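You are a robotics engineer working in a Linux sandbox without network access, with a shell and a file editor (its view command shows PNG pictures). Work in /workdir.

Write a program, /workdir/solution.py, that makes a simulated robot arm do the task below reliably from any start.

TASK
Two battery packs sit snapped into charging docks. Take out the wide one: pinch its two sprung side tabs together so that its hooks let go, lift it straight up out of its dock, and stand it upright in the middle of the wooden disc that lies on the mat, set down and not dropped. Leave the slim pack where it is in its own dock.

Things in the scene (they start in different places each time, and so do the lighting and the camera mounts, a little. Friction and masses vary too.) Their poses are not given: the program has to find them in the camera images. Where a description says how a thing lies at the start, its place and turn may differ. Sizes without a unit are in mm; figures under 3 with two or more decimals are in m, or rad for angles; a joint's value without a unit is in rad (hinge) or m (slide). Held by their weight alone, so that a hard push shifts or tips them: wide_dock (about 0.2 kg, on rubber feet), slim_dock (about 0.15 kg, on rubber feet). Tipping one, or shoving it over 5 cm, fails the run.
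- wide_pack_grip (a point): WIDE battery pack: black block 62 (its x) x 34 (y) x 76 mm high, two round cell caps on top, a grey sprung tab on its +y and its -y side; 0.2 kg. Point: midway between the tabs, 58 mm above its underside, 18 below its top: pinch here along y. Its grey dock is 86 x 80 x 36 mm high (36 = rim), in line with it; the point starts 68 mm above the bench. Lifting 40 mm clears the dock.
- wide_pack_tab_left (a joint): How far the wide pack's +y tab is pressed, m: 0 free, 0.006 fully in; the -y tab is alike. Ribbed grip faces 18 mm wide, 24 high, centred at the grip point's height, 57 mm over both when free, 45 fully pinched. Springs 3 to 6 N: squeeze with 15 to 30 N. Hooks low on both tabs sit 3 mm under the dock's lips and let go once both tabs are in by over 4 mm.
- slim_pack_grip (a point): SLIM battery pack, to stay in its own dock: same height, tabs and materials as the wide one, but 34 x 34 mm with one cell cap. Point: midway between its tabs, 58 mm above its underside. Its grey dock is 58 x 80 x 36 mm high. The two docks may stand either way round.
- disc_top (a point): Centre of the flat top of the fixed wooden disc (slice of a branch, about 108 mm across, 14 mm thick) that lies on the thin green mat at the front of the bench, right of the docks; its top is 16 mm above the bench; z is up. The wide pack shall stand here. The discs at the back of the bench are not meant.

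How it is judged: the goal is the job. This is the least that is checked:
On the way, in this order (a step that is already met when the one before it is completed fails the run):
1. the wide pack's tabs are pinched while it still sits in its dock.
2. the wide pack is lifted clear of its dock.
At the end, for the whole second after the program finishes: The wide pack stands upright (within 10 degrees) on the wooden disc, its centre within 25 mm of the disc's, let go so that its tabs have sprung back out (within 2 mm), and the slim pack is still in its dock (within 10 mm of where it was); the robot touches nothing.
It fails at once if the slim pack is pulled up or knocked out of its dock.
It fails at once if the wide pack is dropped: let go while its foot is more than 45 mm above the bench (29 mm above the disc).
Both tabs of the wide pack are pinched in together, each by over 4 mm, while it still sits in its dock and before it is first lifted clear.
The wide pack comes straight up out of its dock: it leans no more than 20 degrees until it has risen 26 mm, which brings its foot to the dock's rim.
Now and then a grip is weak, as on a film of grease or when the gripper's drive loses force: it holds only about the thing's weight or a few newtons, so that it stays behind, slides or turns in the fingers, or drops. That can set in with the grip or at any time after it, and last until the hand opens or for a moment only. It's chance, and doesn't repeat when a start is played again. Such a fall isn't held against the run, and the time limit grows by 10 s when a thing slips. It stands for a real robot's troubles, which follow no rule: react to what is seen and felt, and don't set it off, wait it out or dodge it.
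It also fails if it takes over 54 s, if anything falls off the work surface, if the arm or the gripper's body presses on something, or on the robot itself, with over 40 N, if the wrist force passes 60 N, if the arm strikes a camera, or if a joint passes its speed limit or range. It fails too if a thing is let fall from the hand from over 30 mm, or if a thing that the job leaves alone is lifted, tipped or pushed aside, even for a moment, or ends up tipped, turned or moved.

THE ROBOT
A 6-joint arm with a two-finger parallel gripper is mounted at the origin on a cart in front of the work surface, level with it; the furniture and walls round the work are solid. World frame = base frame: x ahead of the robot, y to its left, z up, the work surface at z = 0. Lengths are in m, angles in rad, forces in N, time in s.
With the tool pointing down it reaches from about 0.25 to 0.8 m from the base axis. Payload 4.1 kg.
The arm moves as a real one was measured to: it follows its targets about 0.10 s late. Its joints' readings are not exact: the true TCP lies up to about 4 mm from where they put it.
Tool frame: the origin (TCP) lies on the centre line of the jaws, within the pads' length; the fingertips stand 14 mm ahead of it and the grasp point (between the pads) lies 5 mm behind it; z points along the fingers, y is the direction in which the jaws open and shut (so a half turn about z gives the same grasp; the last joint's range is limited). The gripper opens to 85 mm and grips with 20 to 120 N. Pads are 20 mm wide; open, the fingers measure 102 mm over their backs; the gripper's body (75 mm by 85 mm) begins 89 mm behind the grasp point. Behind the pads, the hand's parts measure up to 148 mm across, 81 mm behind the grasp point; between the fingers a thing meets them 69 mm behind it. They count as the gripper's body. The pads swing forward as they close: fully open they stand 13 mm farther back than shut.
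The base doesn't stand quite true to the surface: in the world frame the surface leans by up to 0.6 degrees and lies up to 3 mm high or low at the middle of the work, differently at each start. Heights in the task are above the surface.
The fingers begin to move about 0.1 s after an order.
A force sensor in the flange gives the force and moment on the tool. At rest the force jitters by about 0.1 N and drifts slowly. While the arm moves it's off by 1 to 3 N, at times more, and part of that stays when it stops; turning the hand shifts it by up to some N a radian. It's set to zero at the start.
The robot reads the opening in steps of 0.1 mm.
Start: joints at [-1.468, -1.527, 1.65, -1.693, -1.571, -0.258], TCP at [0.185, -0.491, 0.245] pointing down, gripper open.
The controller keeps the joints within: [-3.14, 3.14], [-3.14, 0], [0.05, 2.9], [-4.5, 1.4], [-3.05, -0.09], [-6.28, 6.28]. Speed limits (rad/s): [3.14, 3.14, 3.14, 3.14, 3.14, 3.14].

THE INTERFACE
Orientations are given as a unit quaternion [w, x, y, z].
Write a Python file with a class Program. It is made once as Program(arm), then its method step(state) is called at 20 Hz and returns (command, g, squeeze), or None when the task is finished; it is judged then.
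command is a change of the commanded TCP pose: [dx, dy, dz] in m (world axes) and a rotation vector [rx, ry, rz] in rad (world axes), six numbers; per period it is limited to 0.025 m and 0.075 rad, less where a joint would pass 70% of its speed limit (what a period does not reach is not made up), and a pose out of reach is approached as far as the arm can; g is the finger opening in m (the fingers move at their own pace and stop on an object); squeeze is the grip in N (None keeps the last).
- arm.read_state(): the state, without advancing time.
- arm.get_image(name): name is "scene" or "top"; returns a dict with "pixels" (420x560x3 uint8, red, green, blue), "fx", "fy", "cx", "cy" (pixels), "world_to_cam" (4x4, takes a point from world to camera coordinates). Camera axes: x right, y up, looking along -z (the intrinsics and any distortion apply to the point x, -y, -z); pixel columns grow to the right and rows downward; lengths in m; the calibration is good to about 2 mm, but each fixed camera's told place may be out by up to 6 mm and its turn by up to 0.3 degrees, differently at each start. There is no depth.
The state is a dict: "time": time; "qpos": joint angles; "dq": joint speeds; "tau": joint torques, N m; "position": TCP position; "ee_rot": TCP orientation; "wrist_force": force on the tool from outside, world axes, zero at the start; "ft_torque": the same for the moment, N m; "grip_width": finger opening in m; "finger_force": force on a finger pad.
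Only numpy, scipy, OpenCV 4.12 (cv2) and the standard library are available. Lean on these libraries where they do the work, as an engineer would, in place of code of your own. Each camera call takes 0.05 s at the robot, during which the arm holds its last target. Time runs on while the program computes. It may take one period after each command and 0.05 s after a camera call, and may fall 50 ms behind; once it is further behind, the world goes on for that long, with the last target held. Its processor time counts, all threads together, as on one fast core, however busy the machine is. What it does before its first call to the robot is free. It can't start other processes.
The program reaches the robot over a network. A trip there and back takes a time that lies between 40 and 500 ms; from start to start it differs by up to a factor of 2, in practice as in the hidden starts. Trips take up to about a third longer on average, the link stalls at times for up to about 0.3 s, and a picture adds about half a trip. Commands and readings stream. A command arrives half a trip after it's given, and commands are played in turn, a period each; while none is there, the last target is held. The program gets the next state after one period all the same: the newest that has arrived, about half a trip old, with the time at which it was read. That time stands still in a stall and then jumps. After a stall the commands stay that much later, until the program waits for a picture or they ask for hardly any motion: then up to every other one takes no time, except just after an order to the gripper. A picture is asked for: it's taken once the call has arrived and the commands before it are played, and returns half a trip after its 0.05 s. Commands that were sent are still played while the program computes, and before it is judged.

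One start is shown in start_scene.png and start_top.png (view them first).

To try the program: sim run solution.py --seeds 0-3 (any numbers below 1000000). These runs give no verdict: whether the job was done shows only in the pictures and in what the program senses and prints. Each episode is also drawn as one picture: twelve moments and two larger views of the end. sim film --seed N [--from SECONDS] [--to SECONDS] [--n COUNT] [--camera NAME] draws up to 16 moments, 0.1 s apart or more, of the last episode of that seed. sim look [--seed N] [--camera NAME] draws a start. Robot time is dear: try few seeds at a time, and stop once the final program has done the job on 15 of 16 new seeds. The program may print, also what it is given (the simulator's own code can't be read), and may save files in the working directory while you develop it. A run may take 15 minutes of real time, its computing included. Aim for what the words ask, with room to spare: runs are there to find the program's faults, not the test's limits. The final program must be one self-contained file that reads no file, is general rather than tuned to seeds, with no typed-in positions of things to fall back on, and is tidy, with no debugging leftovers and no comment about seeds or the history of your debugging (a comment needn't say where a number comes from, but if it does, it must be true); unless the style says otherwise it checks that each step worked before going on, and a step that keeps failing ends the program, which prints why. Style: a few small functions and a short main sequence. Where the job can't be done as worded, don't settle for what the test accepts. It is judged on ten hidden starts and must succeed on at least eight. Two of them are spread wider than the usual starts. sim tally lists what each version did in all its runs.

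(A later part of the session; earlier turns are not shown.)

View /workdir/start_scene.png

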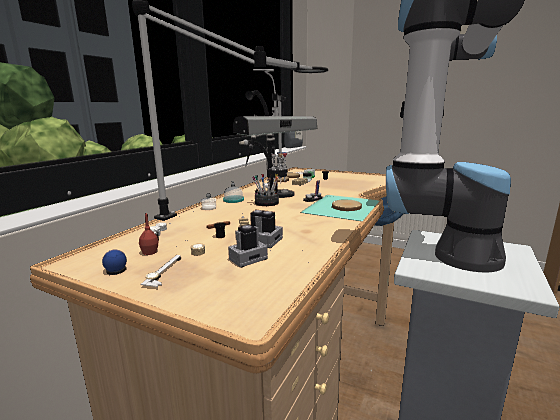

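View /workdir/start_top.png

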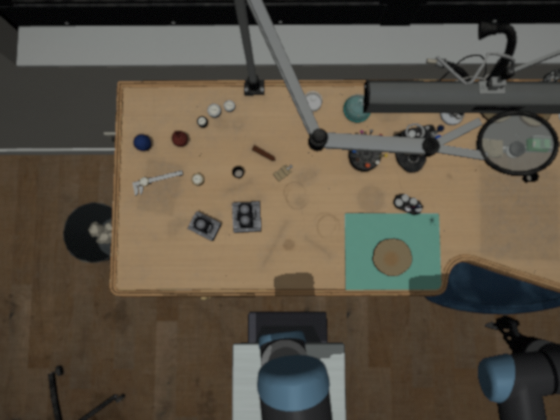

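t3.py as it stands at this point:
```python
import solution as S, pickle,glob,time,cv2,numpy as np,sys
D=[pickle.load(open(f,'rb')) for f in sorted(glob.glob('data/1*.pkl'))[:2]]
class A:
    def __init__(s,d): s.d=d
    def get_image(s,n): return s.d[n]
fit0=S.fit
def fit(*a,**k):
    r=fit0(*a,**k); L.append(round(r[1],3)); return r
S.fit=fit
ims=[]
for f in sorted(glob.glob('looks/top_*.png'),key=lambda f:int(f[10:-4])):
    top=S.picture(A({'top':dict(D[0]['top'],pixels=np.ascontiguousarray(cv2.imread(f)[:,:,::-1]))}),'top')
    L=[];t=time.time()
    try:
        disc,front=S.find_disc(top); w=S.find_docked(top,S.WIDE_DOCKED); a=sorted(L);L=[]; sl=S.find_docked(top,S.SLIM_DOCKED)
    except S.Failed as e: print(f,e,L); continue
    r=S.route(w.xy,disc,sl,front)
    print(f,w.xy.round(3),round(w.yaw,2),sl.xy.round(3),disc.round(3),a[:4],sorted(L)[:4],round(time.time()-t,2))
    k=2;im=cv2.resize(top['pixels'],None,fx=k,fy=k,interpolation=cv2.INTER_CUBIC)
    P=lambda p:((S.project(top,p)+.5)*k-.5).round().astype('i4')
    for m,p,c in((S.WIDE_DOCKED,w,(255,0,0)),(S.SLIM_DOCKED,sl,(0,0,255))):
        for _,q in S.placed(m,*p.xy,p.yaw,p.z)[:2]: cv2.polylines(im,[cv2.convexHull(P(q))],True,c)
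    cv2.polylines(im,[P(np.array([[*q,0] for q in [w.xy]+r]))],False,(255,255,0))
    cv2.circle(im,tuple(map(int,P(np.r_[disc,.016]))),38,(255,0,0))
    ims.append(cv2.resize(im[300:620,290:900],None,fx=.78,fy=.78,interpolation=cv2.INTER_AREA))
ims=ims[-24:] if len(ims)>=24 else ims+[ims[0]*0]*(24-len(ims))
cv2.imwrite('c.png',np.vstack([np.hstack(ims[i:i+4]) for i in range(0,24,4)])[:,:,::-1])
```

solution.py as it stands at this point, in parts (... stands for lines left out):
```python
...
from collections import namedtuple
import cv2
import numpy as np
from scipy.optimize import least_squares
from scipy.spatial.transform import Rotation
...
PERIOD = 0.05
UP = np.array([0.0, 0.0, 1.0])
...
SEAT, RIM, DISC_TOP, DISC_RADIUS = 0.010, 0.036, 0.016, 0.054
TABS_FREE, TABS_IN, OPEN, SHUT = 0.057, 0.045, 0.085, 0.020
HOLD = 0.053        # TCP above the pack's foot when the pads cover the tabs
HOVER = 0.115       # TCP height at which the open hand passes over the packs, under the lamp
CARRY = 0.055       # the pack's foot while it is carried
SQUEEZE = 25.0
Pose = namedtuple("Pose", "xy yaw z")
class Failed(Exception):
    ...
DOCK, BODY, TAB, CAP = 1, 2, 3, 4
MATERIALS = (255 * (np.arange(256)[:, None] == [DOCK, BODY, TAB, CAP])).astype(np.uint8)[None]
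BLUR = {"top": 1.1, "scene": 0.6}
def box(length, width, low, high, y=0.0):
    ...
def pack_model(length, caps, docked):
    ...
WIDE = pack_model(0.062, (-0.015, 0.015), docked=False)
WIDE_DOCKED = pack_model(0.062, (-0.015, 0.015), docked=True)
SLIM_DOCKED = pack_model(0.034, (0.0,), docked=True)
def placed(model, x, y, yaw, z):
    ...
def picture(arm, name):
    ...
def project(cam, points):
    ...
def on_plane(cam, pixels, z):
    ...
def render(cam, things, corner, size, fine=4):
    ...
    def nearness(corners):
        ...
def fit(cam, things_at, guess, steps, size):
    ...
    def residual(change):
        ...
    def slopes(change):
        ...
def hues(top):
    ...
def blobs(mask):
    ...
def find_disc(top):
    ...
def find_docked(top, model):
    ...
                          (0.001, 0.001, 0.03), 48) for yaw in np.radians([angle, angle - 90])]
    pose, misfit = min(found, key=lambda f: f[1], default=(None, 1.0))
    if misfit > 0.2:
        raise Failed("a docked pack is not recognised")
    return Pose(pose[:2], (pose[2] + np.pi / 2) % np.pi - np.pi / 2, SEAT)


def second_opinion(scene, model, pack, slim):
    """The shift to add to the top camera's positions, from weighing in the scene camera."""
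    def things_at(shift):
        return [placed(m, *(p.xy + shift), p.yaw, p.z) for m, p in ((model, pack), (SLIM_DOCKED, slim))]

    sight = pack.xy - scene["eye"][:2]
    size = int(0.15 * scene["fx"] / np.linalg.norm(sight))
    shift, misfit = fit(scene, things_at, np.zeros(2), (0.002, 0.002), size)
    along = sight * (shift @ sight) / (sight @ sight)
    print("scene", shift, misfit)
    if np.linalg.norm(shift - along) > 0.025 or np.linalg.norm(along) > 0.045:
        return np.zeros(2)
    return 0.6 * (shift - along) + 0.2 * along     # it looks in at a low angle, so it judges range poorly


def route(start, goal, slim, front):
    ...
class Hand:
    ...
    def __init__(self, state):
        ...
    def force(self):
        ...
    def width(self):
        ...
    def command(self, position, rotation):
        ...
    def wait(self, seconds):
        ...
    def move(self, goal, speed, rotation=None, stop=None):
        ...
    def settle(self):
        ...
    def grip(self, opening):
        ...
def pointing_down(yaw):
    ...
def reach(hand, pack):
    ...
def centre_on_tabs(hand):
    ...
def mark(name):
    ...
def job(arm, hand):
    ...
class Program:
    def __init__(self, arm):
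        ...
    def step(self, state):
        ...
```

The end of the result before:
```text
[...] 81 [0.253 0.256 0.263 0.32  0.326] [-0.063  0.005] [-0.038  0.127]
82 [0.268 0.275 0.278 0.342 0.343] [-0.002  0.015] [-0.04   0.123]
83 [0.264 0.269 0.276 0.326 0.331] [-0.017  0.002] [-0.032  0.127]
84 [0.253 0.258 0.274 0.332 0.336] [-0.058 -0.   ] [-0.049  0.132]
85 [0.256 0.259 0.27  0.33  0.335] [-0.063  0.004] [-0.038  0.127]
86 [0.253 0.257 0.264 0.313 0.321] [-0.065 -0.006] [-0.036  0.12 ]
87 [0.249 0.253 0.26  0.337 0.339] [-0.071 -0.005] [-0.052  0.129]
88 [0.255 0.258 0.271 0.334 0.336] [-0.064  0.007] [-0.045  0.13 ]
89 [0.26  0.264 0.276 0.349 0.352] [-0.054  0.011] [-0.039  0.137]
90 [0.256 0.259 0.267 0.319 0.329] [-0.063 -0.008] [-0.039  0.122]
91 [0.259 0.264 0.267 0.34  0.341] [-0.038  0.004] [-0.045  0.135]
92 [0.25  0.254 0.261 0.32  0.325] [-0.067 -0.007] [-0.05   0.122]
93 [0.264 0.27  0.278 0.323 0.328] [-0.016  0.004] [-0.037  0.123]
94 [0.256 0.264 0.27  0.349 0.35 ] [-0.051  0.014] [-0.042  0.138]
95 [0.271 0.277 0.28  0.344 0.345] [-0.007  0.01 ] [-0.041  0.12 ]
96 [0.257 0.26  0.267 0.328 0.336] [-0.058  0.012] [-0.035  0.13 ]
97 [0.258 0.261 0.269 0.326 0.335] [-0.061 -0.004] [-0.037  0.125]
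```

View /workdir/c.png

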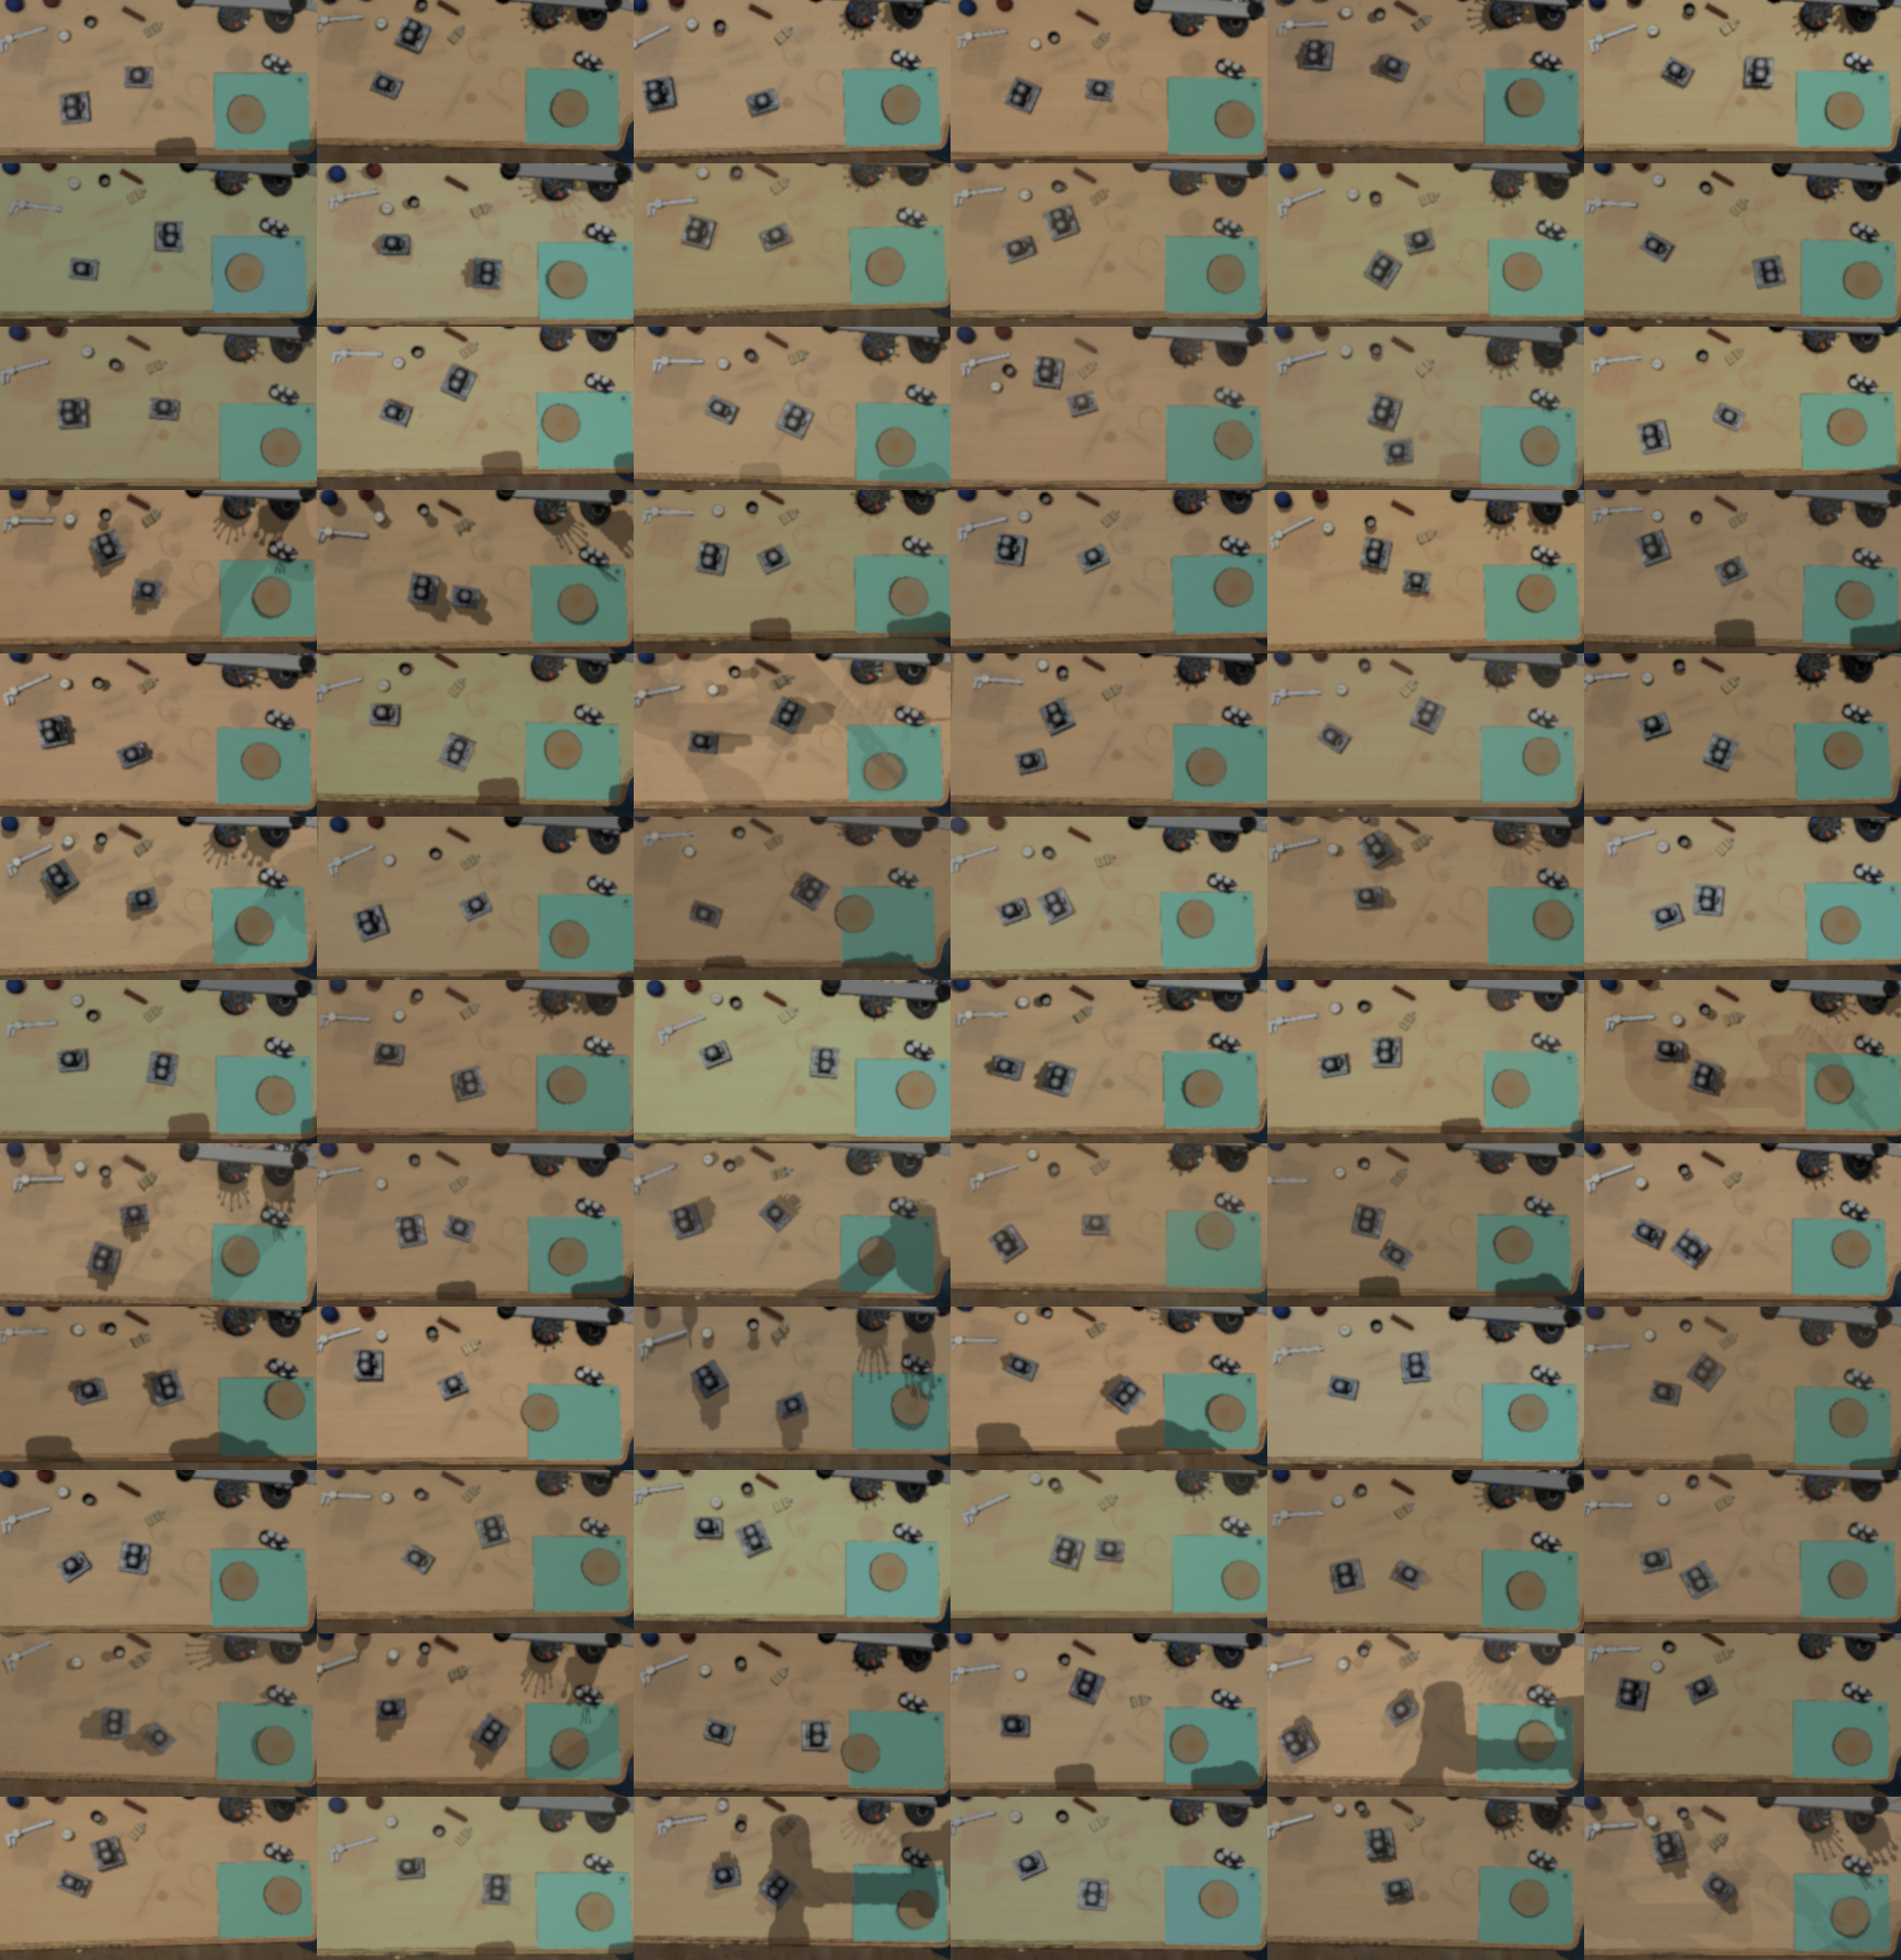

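```bash
cd /workdir; python3 - <<'E'
s=open('solution.py').read()
a=s.index('def fit('); b=s.index('def second_opinion')
s=s[:a]+'''def fit(cam, things_at, guess, steps):
    """Adjust parameters until the rendered things match the picture; their colours are fitted too.

    Returns the parameters and how well the first thing's pattern of light and dark correlates.
    """
    outline = project(cam, np.vstack([corners for _, corners in things_at(guess)[0]]))
    corner, size = np.floor(outline.min(0)) - MARGIN, int(np.ptp(outline, axis=0).max()) + 2 * MARGIN
    covered = render(cam, things_at(guess)[:1], corner, size).sum(1).reshape(size, size) > 0.5
    near = cv2.distanceTransform(np.uint8(~covered), cv2.DIST_L2, 3).ravel() < MARGIN - 1
    patch = cv2.getRectSubPix(cam["pixels"], (size, size), tuple(corner + (size - 1) / 2))
    patch = patch.reshape(-1, 3)[near].astype(float)
    total = patch.sum(1) + 1
    seen = np.c_[total / total.mean(), 6 * patch[:, 2] / total]

    def residual(change):
        cover = render(cam, things_at(guess + change * steps), corner, size)[near]
        basis = np.c_[cover, 1 - cover.sum(1)].astype(float)
        colours = np.linalg.solve(basis.T @ basis + 1e-3 * np.eye(5), basis.T @ seen)
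        error = basis @ colours - seen
        error[:, 0] *= 1 - 0.7 * basis[:, 4]     # shadows darken the background but keep its hue
        return error.ravel()

    def slopes(change):
        return np.stack([residual(change + d) - residual(change - d) for d in np.eye(len(change))], 1) / 2

    best = guess + steps * least_squares(residual, np.zeros(len(guess)), slopes, loss="soft_l1",
                                         f_scale=0.15, max_nfev=15, xtol=0.01).x
    cover = render(cam, things_at(best)[:1], corner, size)[near]
    inside = cover.sum(1) > 0.95
    return best, np.corrcoef(cover[inside] @ SHADES, total[inside])[0, 1]


def hues(top):
    """Masks of green things and of grey things, told from the wood by hue, which shadows leave alone."""
    rgb = cv2.GaussianBlur(top["pixels"].astype(np.float32), (0, 0), 0.7)
    red, green, blue = (rgb / (rgb.sum(2, keepdims=True) + 1)).transpose(2, 0, 1)
    wood = np.median(blue[(blue < 0.29) & (rgb[..., 0] > 90)])
    mat = np.uint8(green - red > 0.06)
    return mat, np.uint8(blue > wood + 0.026) & (1 - cv2.dilate(mat, np.ones((5, 5))))


def blobs(mask, least=5):
    """Outlines of the mask's regions, without whatever is thinner than `least` pixels."""
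    mask = cv2.morphologyEx(cv2.morphologyEx(mask, cv2.MORPH_CLOSE, np.ones((3, 3))),
                            cv2.MORPH_OPEN, np.ones((least, least)))
    return [c[:, 0] for c in cv2.findContours(mask, cv2.RETR_EXTERNAL, cv2.CHAIN_APPROX_NONE)[0]]


def find_disc(top):
    """The centre of the round gap in the green mat, and the x of the mat's front edge."""
    green, _ = hues(top)
    outline = max(blobs(green), key=cv2.contourArea, default=None)
    if outline is None:
        raise Failed("the green mat is not in view")
    mat = cv2.fillConvexPoly(np.zeros_like(green), cv2.convexHull(outline), 1)
    rim = max(blobs(mat & (1 - green), 7), key=cv2.contourArea, default=None)
    if rim is None:
        raise Failed("no disc is seen on the mat")
    rim = rim[cv2.dilate(green, np.ones((3, 3)))[rim[:, 1], rim[:, 0]] > 0]   # it may overhang the mat
    rim = on_plane(top, rim, DISC_TOP - 0.007)
    circle = least_squares(lambda c: np.linalg.norm(rim - c, axis=1) - DISC_RADIUS, rim.mean(0),
                           loss="soft_l1", f_scale=0.003)
    if np.median(np.abs(circle.fun)) > 0.008:
        raise Failed("the thing on the mat does not have the disc's shape")
    return circle.x, on_plane(top, outline, 0.0)[:, 0].min()


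def find_docked(top, model):
    """The grey blob within reach that the model of a docked pack fits best."""
    footprint = np.prod(np.ptp(model[0][1][:, :2], axis=0))
    found = []
    for outline in blobs(hues(top)[1]):
        centre, sides, angle = cv2.minAreaRect(on_plane(top, outline, RIM).astype(np.float32))
        if 0.25 < np.hypot(*centre) < 0.8 and 0.7 < np.prod(sides) / footprint < 1.7:
            found += [fit(top, lambda p: [placed(model, *p, SEAT)], np.array([*centre, yaw]),
                          (0.001, 0.001, 0.03)) for yaw in np.radians([angle, angle - 90])]
    pose, likeness = max(found, key=lambda f: f[1], default=(None, 0.0))
    if likeness < 0.5:
        raise Failed("a docked pack is not recognised")
    return Pose(pose[:2], (pose[2] + np.pi / 2) % np.pi - np.pi / 2, SEAT)


'''+s[b:]
s=s.replace('''BLUR = {''','''SHADES = np.array([0.75, 0.2, 0.6, 0.9])      # relative brightness of the four materials
MARGIN = 7                                    # pixels of background that a fit takes in
BLUR = {''')
s=s.replace('''    size = int(0.15 * scene["fx"] / np.linalg.norm(sight))
''','').replace("(0.002, 0.002), size)","(0.002, 0.002))")
open('solution.py','w').write(s)
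E
sed -i 's/L.append(round(r\[1\],3))/L.append(round(float(r[1]),2))/; s/sorted(L)/sorted(L)[::-1]/g' t3.py; OMP_NUM_THREADS=1 python3 t3.py
```

View /workdir/c.png

```text
looks/top_2.png [0.444 0.254] -0.57 [0.509 0.049] [ 0.417 -0.311] [0.6, 0.27, 0.14, -0.07] [0.8, 0.77, 0.16, 0.13] 0.67
looks/top_3.png [0.429 0.102] -0.16 [0.418 0.218] [ 0.395 -0.284] [0.89, 0.37, 0.25, 0.05] [0.93, 0.9, 0.43, 0.14] 0.46
looks/top_4.png [0.445 0.169] -0.44 [0.448 0.04 ] [ 0.363 -0.237] [0.94, 0.34, -0.02, -0.32] [0.92, 0.86, 0.83, 0.44] 0.43
looks/top_5.png [0.515 0.13 ] -0.43 [0.477 0.291] [ 0.398 -0.34 ] [0.93, 0.32, -0.14, -0.27] [0.9, 0.88, 0.84, 0.44] 0.33
looks/top_6.png [0.472 0.24 ] -0.25 [0.524 0.042] [ 0.389 -0.259] [0.9, -0.31] [0.85, 0.74, 0.42, 0.42] 0.38
looks/top_7.png [0.451 0.184] 0.06 [0.52  0.323] [ 0.412 -0.24 ] [0.91, 0.33, 0.15, -0.06] [0.91, 0.82, 0.78, 0.18] 0.47
looks/top_8.png [0.417 0.286] 0.29 [0.483 0.048] [ 0.405 -0.331] [0.9, 0.24, -0.12, -0.22] [0.92, 0.87, 0.85, 0.43] 0.46
looks/top_9.png [0.536 0.06 ] 0.56 [0.526 0.053] [ 0.38  -0.288] [0.84, -0.07, -0.23, -0.23] [0.82, 0.81, 0.63, 0.19] 0.46
looks/top_10.png [0.457 0.25 ] -0.36 [0.45  0.074] [ 0.411 -0.289] [0.93, 0.3, -0.05, -0.24] [0.92, 0.87, 0.84, 0.29] 0.43
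looks/top_11.png [0.354 0.297] 0.02 [0.385 0.024] [ 0.339 -0.305] [0.74, 0.49, 0.46, -0.0] [0.77, 0.71, 0.64, 0.29] 0.62
looks/top_12.png [0.537 0.02 ] -0.61 [0.43  0.231] [ 0.379 -0.217] [0.91, 0.31, -0.03, -0.27] [0.93, 0.87, 0.86, 0.18] 0.52
looks/top_13.png [0.466 0.169] -0.31 [0.517 0.273] [ 0.426 -0.257] [0.92, 0.35, 0.28, 0.11] [0.89, 0.78, 0.38, 0.2] 0.6
looks/top_14.png [0.562 0.109] 0.78 [0.438 0.189] [ 0.394 -0.349] [0.92, 0.25, 0.24, -0.01] [0.93, 0.91, 0.86, 0.25] 0.59
looks/top_15.png [0.452 0.261] -0.56 [0.491 0.035] [ 0.391 -0.278] [0.92, -0.08, -0.23, -0.27] [0.89, 0.8, 0.8, 0.47] 0.65
looks/top_16.png [0.544 0.   ] -0.06 [0.467 0.206] [ 0.427 -0.318] [0.88, 0.38, -0.05, -0.2] [0.91, 0.86, 0.82, 0.2] 0.3
looks/top_17.png [0.436 0.169] 0.16 [0.435 0.013] [ 0.399 -0.259] [0.9, 0.25, 0.18, 0.17] [0.85, 0.84, 0.77, 0.33] 0.88
looks/top_18.png [0.477 0.05 ] -0.27 [0.459 0.211] [ 0.387 -0.328] [0.89, 0.28, 0.19, 0.16] [0.92, 0.86, 0.83, 0.19] 0.6
looks/top_19.png [0.436 0.166] -0.27 [0.432 0.286] [ 0.412 -0.271] [0.9, 0.37, -0.1, -0.3] [0.91, 0.8, 0.78, 0.24] 0.63
looks/top_20.png [0.443 0.334] 0.64 [0.434 0.326] [ 0.422 -0.258] [0.74, 0.71, 0.35, 0.31] [0.94, 0.82, 0.73, 0.67] 0.88
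looks/top_21.png [0.505 0.224] -0.71 [0.421 0.044] [ 0.392 -0.26 ] [0.9, 0.32, -0.16, -0.25] [0.83, 0.7, 0.44, 0.36] 0.45
looks/top_22.png [0.526 0.065] 0.34 [0.411 0.218] [ 0.384 -0.294] [0.9, -0.04, -0.2, -0.28] [0.91, 0.89, 0.8, 0.18] 0.43
looks/top_23.png [0.532 0.309] -0.04 [0.467 0.071] [ 0.409 -0.297] [0.81, -0.03, -0.09, -0.11] [0.88, 0.8, 0.76, 0.32] 0.45
looks/top_24.png [ 0.535 -0.062] -0.23 [0.448 0.219] [ 0.388 -0.344] [0.9, -0.3] [0.91, 0.85, 0.85, 0.18] 0.29
looks/top_25.png [0.469 0.106] -0.53 [0.418 0.004] [ 0.414 -0.245] [0.83, 0.54, 0.21, 0.07] [0.83, 0.79, 0.76, 0.38] 0.8
looks/top_26.png [0.401 0.241] 0.08 [0.486 0.059] [ 0.374 -0.25 ] [0.88, 0.01, -0.22, -0.35] [0.92, 0.84, 0.77, 0.18] 0.44
looks/top_27.png [0.611 0.178] -0.42 [0.467 0.255] [ 0.391 -0.27 ] [0.87, 0.32, 0.25, 0.14] [0.92, 0.87, 0.85, 0.23] 0.59
looks/top_28.png [0.446 0.381] 0.18 [0.434 0.379] [ 0.4   -0.313] [0.87, 0.43, -0.01, -0.13] [0.84, 0.83, 0.76, 0.22] 0.48
looks/top_29.png [0.438 0.248] -0.42 [0.449 0.028] [ 0.356 -0.36 ] [0.94, 0.33, -0.04, -0.27] [0.92, 0.82, 0.8, 0.23] 0.57
looks/top_30.png [0.557 0.311] -0.09 [0.545 0.312] [ 0.421 -0.287] [0.89, 0.04, -0.04, -0.2] [0.88, 0.82, 0.71, 0.27] 0.56
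looks/top_31.png [ 0.501 -0.046] -0.06 [0.504 0.187] [ 0.384 -0.292] [0.77, -0.06, -0.25, -0.29] [0.83, 0.71, 0.67, 0.24] 0.55
looks/top_32.png [ 0.496 -0.03 ] -0.04 [0.406 0.215] [ 0.388 -0.247] [0.9, -0.25] [0.94, 0.89, 0.87, 0.15] 0.31
looks/top_33.png [ 0.39  -0.029] -0.12 [0.477 0.231] [ 0.368 -0.262] [0.85, 0.35, -0.19, -0.33] [0.9, 0.84, 0.76, 0.66] 0.75
looks/top_34.png [0.515 0.269] -0.28 [0.496 0.047] [ 0.405 -0.268] [0.86, 0.35, 0.21, 0.15] [0.88, 0.79, 0.79, 0.35] 0.87
looks/top_35.png [0.539 0.138] 0.33 [0.464 0.26 ] [ 0.383 -0.336] [0.86, 0.25, 0.23, -0.02] [0.84, 0.84, 0.74, 0.13] 0.71
looks/top_36.png [0.406 0.126] -0.58 [0.484 0.02 ] [ 0.391 -0.276] [0.91, -0.3] [0.88, 0.75, 0.35, 0.19] 0.24
looks/top_37.png [ 0.394 -0.071] 0.17 [0.472 0.248] [ 0.365 -0.344] [0.93, 0.38, 0.25, 0.22] [0.88, 0.83, 0.81, 0.17] 0.43
looks/top_38.png [0.463 0.249] 0.05 [ 0.47  -0.013] [ 0.353 -0.35 ] [0.81, -0.07, -0.14, -0.23] [0.89, 0.78, 0.77, 0.21] 0.53
looks/top_39.png [0.548 0.049] -0.44 [0.462 0.23 ] [ 0.426 -0.246] [0.94, 0.25, -0.05, -0.25] [0.9, 0.87, 0.84, 0.41] 0.43
looks/top_40.png [ 0.44  -0.005] -0.44 [0.473 0.207] [ 0.355 -0.296] [0.83, 0.5, 0.31, 0.3] [0.84, 0.82, 0.82, 0.59] 0.68
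looks/top_41.png [0.581 0.174] -0.15 [0.488 0.078] [ 0.375 -0.357] [0.88, -0.12, -0.14, -0.34] [0.89, 0.86, 0.75, 0.47] 0.46
looks/top_42.png [0.468 0.12 ] -0.34 [0.352 0.083] [ 0.357 -0.327] [0.84, 0.26, 0.1, -0.05] [0.85, 0.77, 0.77, 0.6] 0.86
looks/top_43.png [0.395 0.256] 0.21 [0.447 0.041] [ 0.413 -0.301] [0.93, 0.33, 0.23, 0.13] [0.93, 0.88, 0.84, 0.22] 0.41
looks/top_44.png [0.543 0.146] 0.39 [0.532 0.142] [ 0.393 -0.326] [0.85, 0.66, 0.43, -0.09] [0.87, 0.85, 0.78, 0.16] 0.52
looks/top_45.png [0.425 0.149] -0.16 [0.4   0.032] [ 0.376 -0.292] [0.78, 0.59, 0.45, -0.1] [0.79, 0.74, 0.71, 0.28] 0.49
looks/top_46.png [0.516 0.231] -0.18 [0.509 0.053] [ 0.395 -0.335] [0.92, 0.27, 0.19, 0.19] [0.93, 0.91, 0.88, 0.4] 0.47
looks/top_47.png [0.542 0.286] -0.15 [0.511 0.046] [ 0.421 -0.36 ] [0.91, 0.36, -0.01, -0.07] [0.92, 0.85, 0.85, 0.44] 0.6
looks/top_48.png [0.529 0.143] -0.21 [0.517 0.146] [ 0.405 -0.318] [0.88, -0.29] [0.85, 0.83, 0.67, 0.19] 0.25
looks/top_49.png [0.546 0.257] 0.34 [0.474 0.034] [ 0.384 -0.323] [0.9, 0.32, 0.24, 0.12] [0.91, 0.87, 0.86, 0.38] 0.47
looks/top_50.png [0.487 0.302] 0.19 [0.415 0.077] [ 0.392 -0.294] [0.68, 0.25, 0.19, 0.08] [0.78, 0.77, 0.22, 0.12] 0.51
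looks/top_51.png [0.423 0.055] -0.4 [0.535 0.26 ] [ 0.426 -0.253] [0.92, 0.18, 0.16, -0.04] [0.92, 0.86, 0.85, 0.2] 0.47
looks/top_52.png [0.53  0.011] -0.5 [0.519 0.017] [ 0.362 -0.26 ] [0.88, 0.4, -0.07, -0.22] [0.86, 0.86, 0.78, 0.27] 0.41
looks/top_53.png [0.529 0.15 ] 0.41 [0.4   0.226] [ 0.375 -0.279] [0.89, 0.33, 0.3, 0.03] [0.9, 0.89, 0.79, 0.32] 0.44
looks/top_54.png [ 0.529 -0.005] -0.43 [0.469 0.265] [ 0.405 -0.333] [0.9, 0.38, -0.07, -0.24] [0.89, 0.86, 0.82, 0.24] 0.42
looks/top_55.png [0.426 0.064] -0.39 [0.503 0.253] [ 0.424 -0.29 ] [0.86, 0.5, 0.29, -0.06] [0.89, 0.79, 0.76, 0.22] 0.56
looks/top_56.png [0.536 0.283] 0.55 [0.526 0.278] [ 0.388 -0.276] [0.84, -0.02, -0.12, -0.27] [0.86, 0.83, 0.76, 0.18] 0.51
looks/top_57.png [0.407 0.301] 0.34 [0.449 0.   ] [ 0.349 -0.269] [0.89, 0.22, 0.09, -0.03] [0.91, 0.85, 0.84, 0.32] 0.43
looks/top_58.png [ 0.49  -0.053] -0.6 [0.43  0.247] [ 0.424 -0.178] [0.82, 0.27, -0.07, -0.16] [0.94, 0.8, 0.8, 0.18] 0.45
looks/top_59.png [0.455 0.153] 0.46 [0.44  0.276] [ 0.409 -0.25 ] [0.91, 0.23, 0.05, -0.25] [0.92, 0.89, 0.84, 0.12] 0.34
looks/top_60.png [0.62  0.143] 0.55 [0.609 0.136] [ 0.404 -0.366] [0.8, 0.47, 0.08, 0.02] [0.81, 0.8, 0.74, 0.7] 0.57
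looks/top_61.png [0.469 0.1  ] -0.1 [0.424 0.22 ] [ 0.39 -0.28] [0.89, 0.23, 0.04, -0.08] [0.91, 0.83, 0.81, 0.21] 0.58
looks/top_62.png [ 0.452 -0.008] -0.19 [0.479 0.248] [ 0.368 -0.336] [0.95, 0.25, 0.14, -0.33] [0.91, 0.88, 0.85, 0.14] 0.38
looks/top_63.png [0.411 0.02 ] 0.22 [0.5   0.248] [ 0.4   -0.263] [0.78, 0.3, -0.13, -0.26] [0.86, 0.76, 0.76, 0.22] 0.56
looks/top_64.png [ 0.469 -0.091] -0.11 [0.496 0.222] [ 0.384 -0.356] [0.91, -0.29] [0.92, 0.86, 0.8, 0.11] 0.25
looks/top_65.png [0.426 0.146] -0.33 [0.461 0.291] [ 0.389 -0.269] [0.84, 0.33, 0.33, 0.16] [0.91, 0.85, 0.79, 0.19] 0.63
looks/top_66.png [0.5   0.114] -0.02 [0.465 0.266] [ 0.39  -0.244] [0.9, 0.29, 0.27, 0.13] [0.87, 0.86, 0.81, 0.11] 0.74
looks/top_67.png [0.429 0.111] -0.29 [0.508 0.212] [ 0.403 -0.263] [0.76, 0.33, -0.1, -0.23] [0.7, 0.68, 0.65, 0.13] 0.66
looks/top_68.png [0.378 0.159] -0.34 [0.501 0.07 ] [ 0.38  -0.234] [0.85, 0.48, -0.13, -0.37] [0.82, 0.76, 0.65, 0.25] 0.68
looks/top_69.png [0.458 0.187] 0.17 [0.461 0.047] [ 0.377 -0.266] [0.89, -0.05, -0.09, -0.22] [0.92, 0.87, 0.83, 0.2] 0.6
looks/top_70.png [0.489 0.303] 0.29 [0.501 0.049] [ 0.378 -0.242] [0.85, 0.06, -0.16, -0.34] [0.93, 0.86, 0.85, 0.21] 0.74
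looks/top_71.png [0.426 0.292] 0.61 [0.474 0.038] [ 0.45  -0.307] [0.9, 0.34, -0.09, -0.14] [0.89, 0.88, 0.75, 0.32] 0.63
looks/top_72.png [0.486 0.165] -0.24 [0.385 0.085] [ 0.41  -0.252] [0.91, 0.26, -0.09, -0.18] [0.89, 0.85, 0.84, 0.15] 0.51
looks/top_73.png [0.41  0.151] 0.9 [0.454 0.272] [ 0.398 -0.312] [0.82, 0.34, 0.25, -0.04] [0.76, 0.76, 0.75, 0.19] 0.6
looks/top_74.png [ 0.473 -0.023] 0.26 [0.467 0.195] [ 0.432 -0.367] [0.83, 0.26, 0.23, 0.22] [0.92, 0.87, 0.83, 0.11] 0.53
looks/top_75.png [0.546 0.306] 0.01 [0.481 0.064] [ 0.4   -0.183] [0.84, 0.33, 0.26, 0.02] [0.84, 0.81, 0.73, 0.32] 0.49
looks/top_76.png [0.502 0.239] 0.54 [0.422 0.003] [ 0.417 -0.341] [0.88, 0.6, 0.02, -0.0] [0.89, 0.89, 0.8, 0.35] 0.7
looks/top_77.png [ 0.452 -0.047] -0.76 [0.537 0.25 ] [ 0.395 -0.338] [0.81, 0.25, 0.23, 0.21] [0.94, 0.84, 0.82, 0.12] 0.57
looks/top_78.png [0.534 0.03 ] 0.07 [0.478 0.238] [ 0.396 -0.295] [0.93, 0.37, 0.25, 0.12] [0.93, 0.9, 0.86, 0.25] 0.55
looks/top_79.png [0.522 0.106] -0.66 [0.462 0.223] [ 0.382 -0.304] [0.88, 0.35, -0.01, -0.24] [0.91, 0.88, 0.8, 0.23] 0.55
looks/top_80.png [0.456 0.07 ] -0.16 [0.434 0.244] [ 0.382 -0.231] [0.87, 0.34, 0.04, -0.07] [0.91, 0.83, 0.81, 0.15] 0.58
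looks/top_81.png [ 0.531 -0.047] 0.25 [ 0.52 -0.05] [ 0.421 -0.362] [0.89, 0.27, -0.08, -0.17] [0.87, 0.86, 0.79, 0.18] 0.5
looks/top_82.png [0.512 0.111] 0.4 [0.545 0.241] [ 0.409 -0.277] [0.89, -0.27] [0.88, 0.85, 0.76, 0.21] 0.41
looks/top_83.png [0.473 0.123] -0.3 [0.477 0.001] [ 0.383 -0.38 ] [0.89, -0.28] [0.89, 0.82, 0.8, 0.14] 0.29
looks/top_84.png [0.407 0.226] 0.19 [0.395 0.223] [ 0.354 -0.287] [0.92, 0.29, 0.28, 0.07] [0.89, 0.88, 0.82, 0.63] 0.74
looks/top_85.png [0.394 0.126] 0.51 [0.451 0.251] [ 0.386 -0.303] [0.92, 0.36, 0.33, 0.05] [0.92, 0.88, 0.79, 0.29] 0.64
looks/top_86.png [0.451 0.125] -0.09 [0.438 0.126] [ 0.378 -0.335] [0.9, -0.29] [0.88, 0.87, 0.8, 0.28] 0.36
looks/top_87.png [ 0.421 -0.043] -0.65 [0.492 0.242] [ 0.372 -0.27 ] [0.89, 0.49, -0.0, 0.0] [0.87, 0.86, 0.74, 0.65] 0.92
looks/top_88.png [ 0.413 -0.065] -0.02 [0.429 0.211] [ 0.359 -0.195] [0.85, 0.37, -0.0, -0.04] [0.89, 0.85, 0.78, 0.22] 0.57
looks/top_89.png [0.557 0.063] -0.38 [0.445 0.27 ] [ 0.383 -0.229] [0.9, 0.3, -0.09, -0.2] [0.93, 0.89, 0.88, 0.49] 0.71
looks/top_90.png [0.399 0.368] 0.51 [0.484 0.071] [ 0.391 -0.316] [0.84, 0.26, 0.12, 0.02] [0.89, 0.89, 0.84, 0.2] 0.62
looks/top_91.png [0.538 0.317] -0.17 [0.547 0.118] [ 0.376 -0.315] [0.92, 0.27, 0.15, -0.02] [0.93, 0.82, 0.79, 0.16] 0.78
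looks/top_92.png [0.547 0.148] 0.31 [0.536 0.144] [ 0.417 -0.359] [0.83, -0.08, -0.19, -0.31] [0.8, 0.76, 0.76, 0.18] 0.35
looks/top_93.png [ 0.44  -0.058] -0.07 [0.504 0.188] [ 0.369 -0.344] [0.91, 0.24, 0.09, -0.16] [0.91, 0.85, 0.78, 0.23] 0.9
looks/top_94.png [0.443 0.042] -0.69 [0.48  0.193] [ 0.376 -0.357] [0.78, 0.3, 0.21, 0.08] [0.93, 0.88, 0.77, 0.23] 0.61
looks/top_95.png [0.427 0.048] -0.11 [0.513 0.227] [ 0.407 -0.316] [0.89, 0.34, 0.03, -0.37] [0.92, 0.81, 0.8, 0.11] 0.54
looks/top_96.png [0.577 0.133] 0.12 [0.565 0.131] [ 0.41  -0.298] [0.79, 0.5, 0.01, -0.09] [0.76, 0.75, 0.61, 0.61] 0.87
looks/top_97.png [0.567 0.214] 0.22 [0.555 0.211] [ 0.356 -0.308] [0.81, 0.57, 0.46, 0.03] [0.82, 0.81, 0.79, 0.73] 0.75
```

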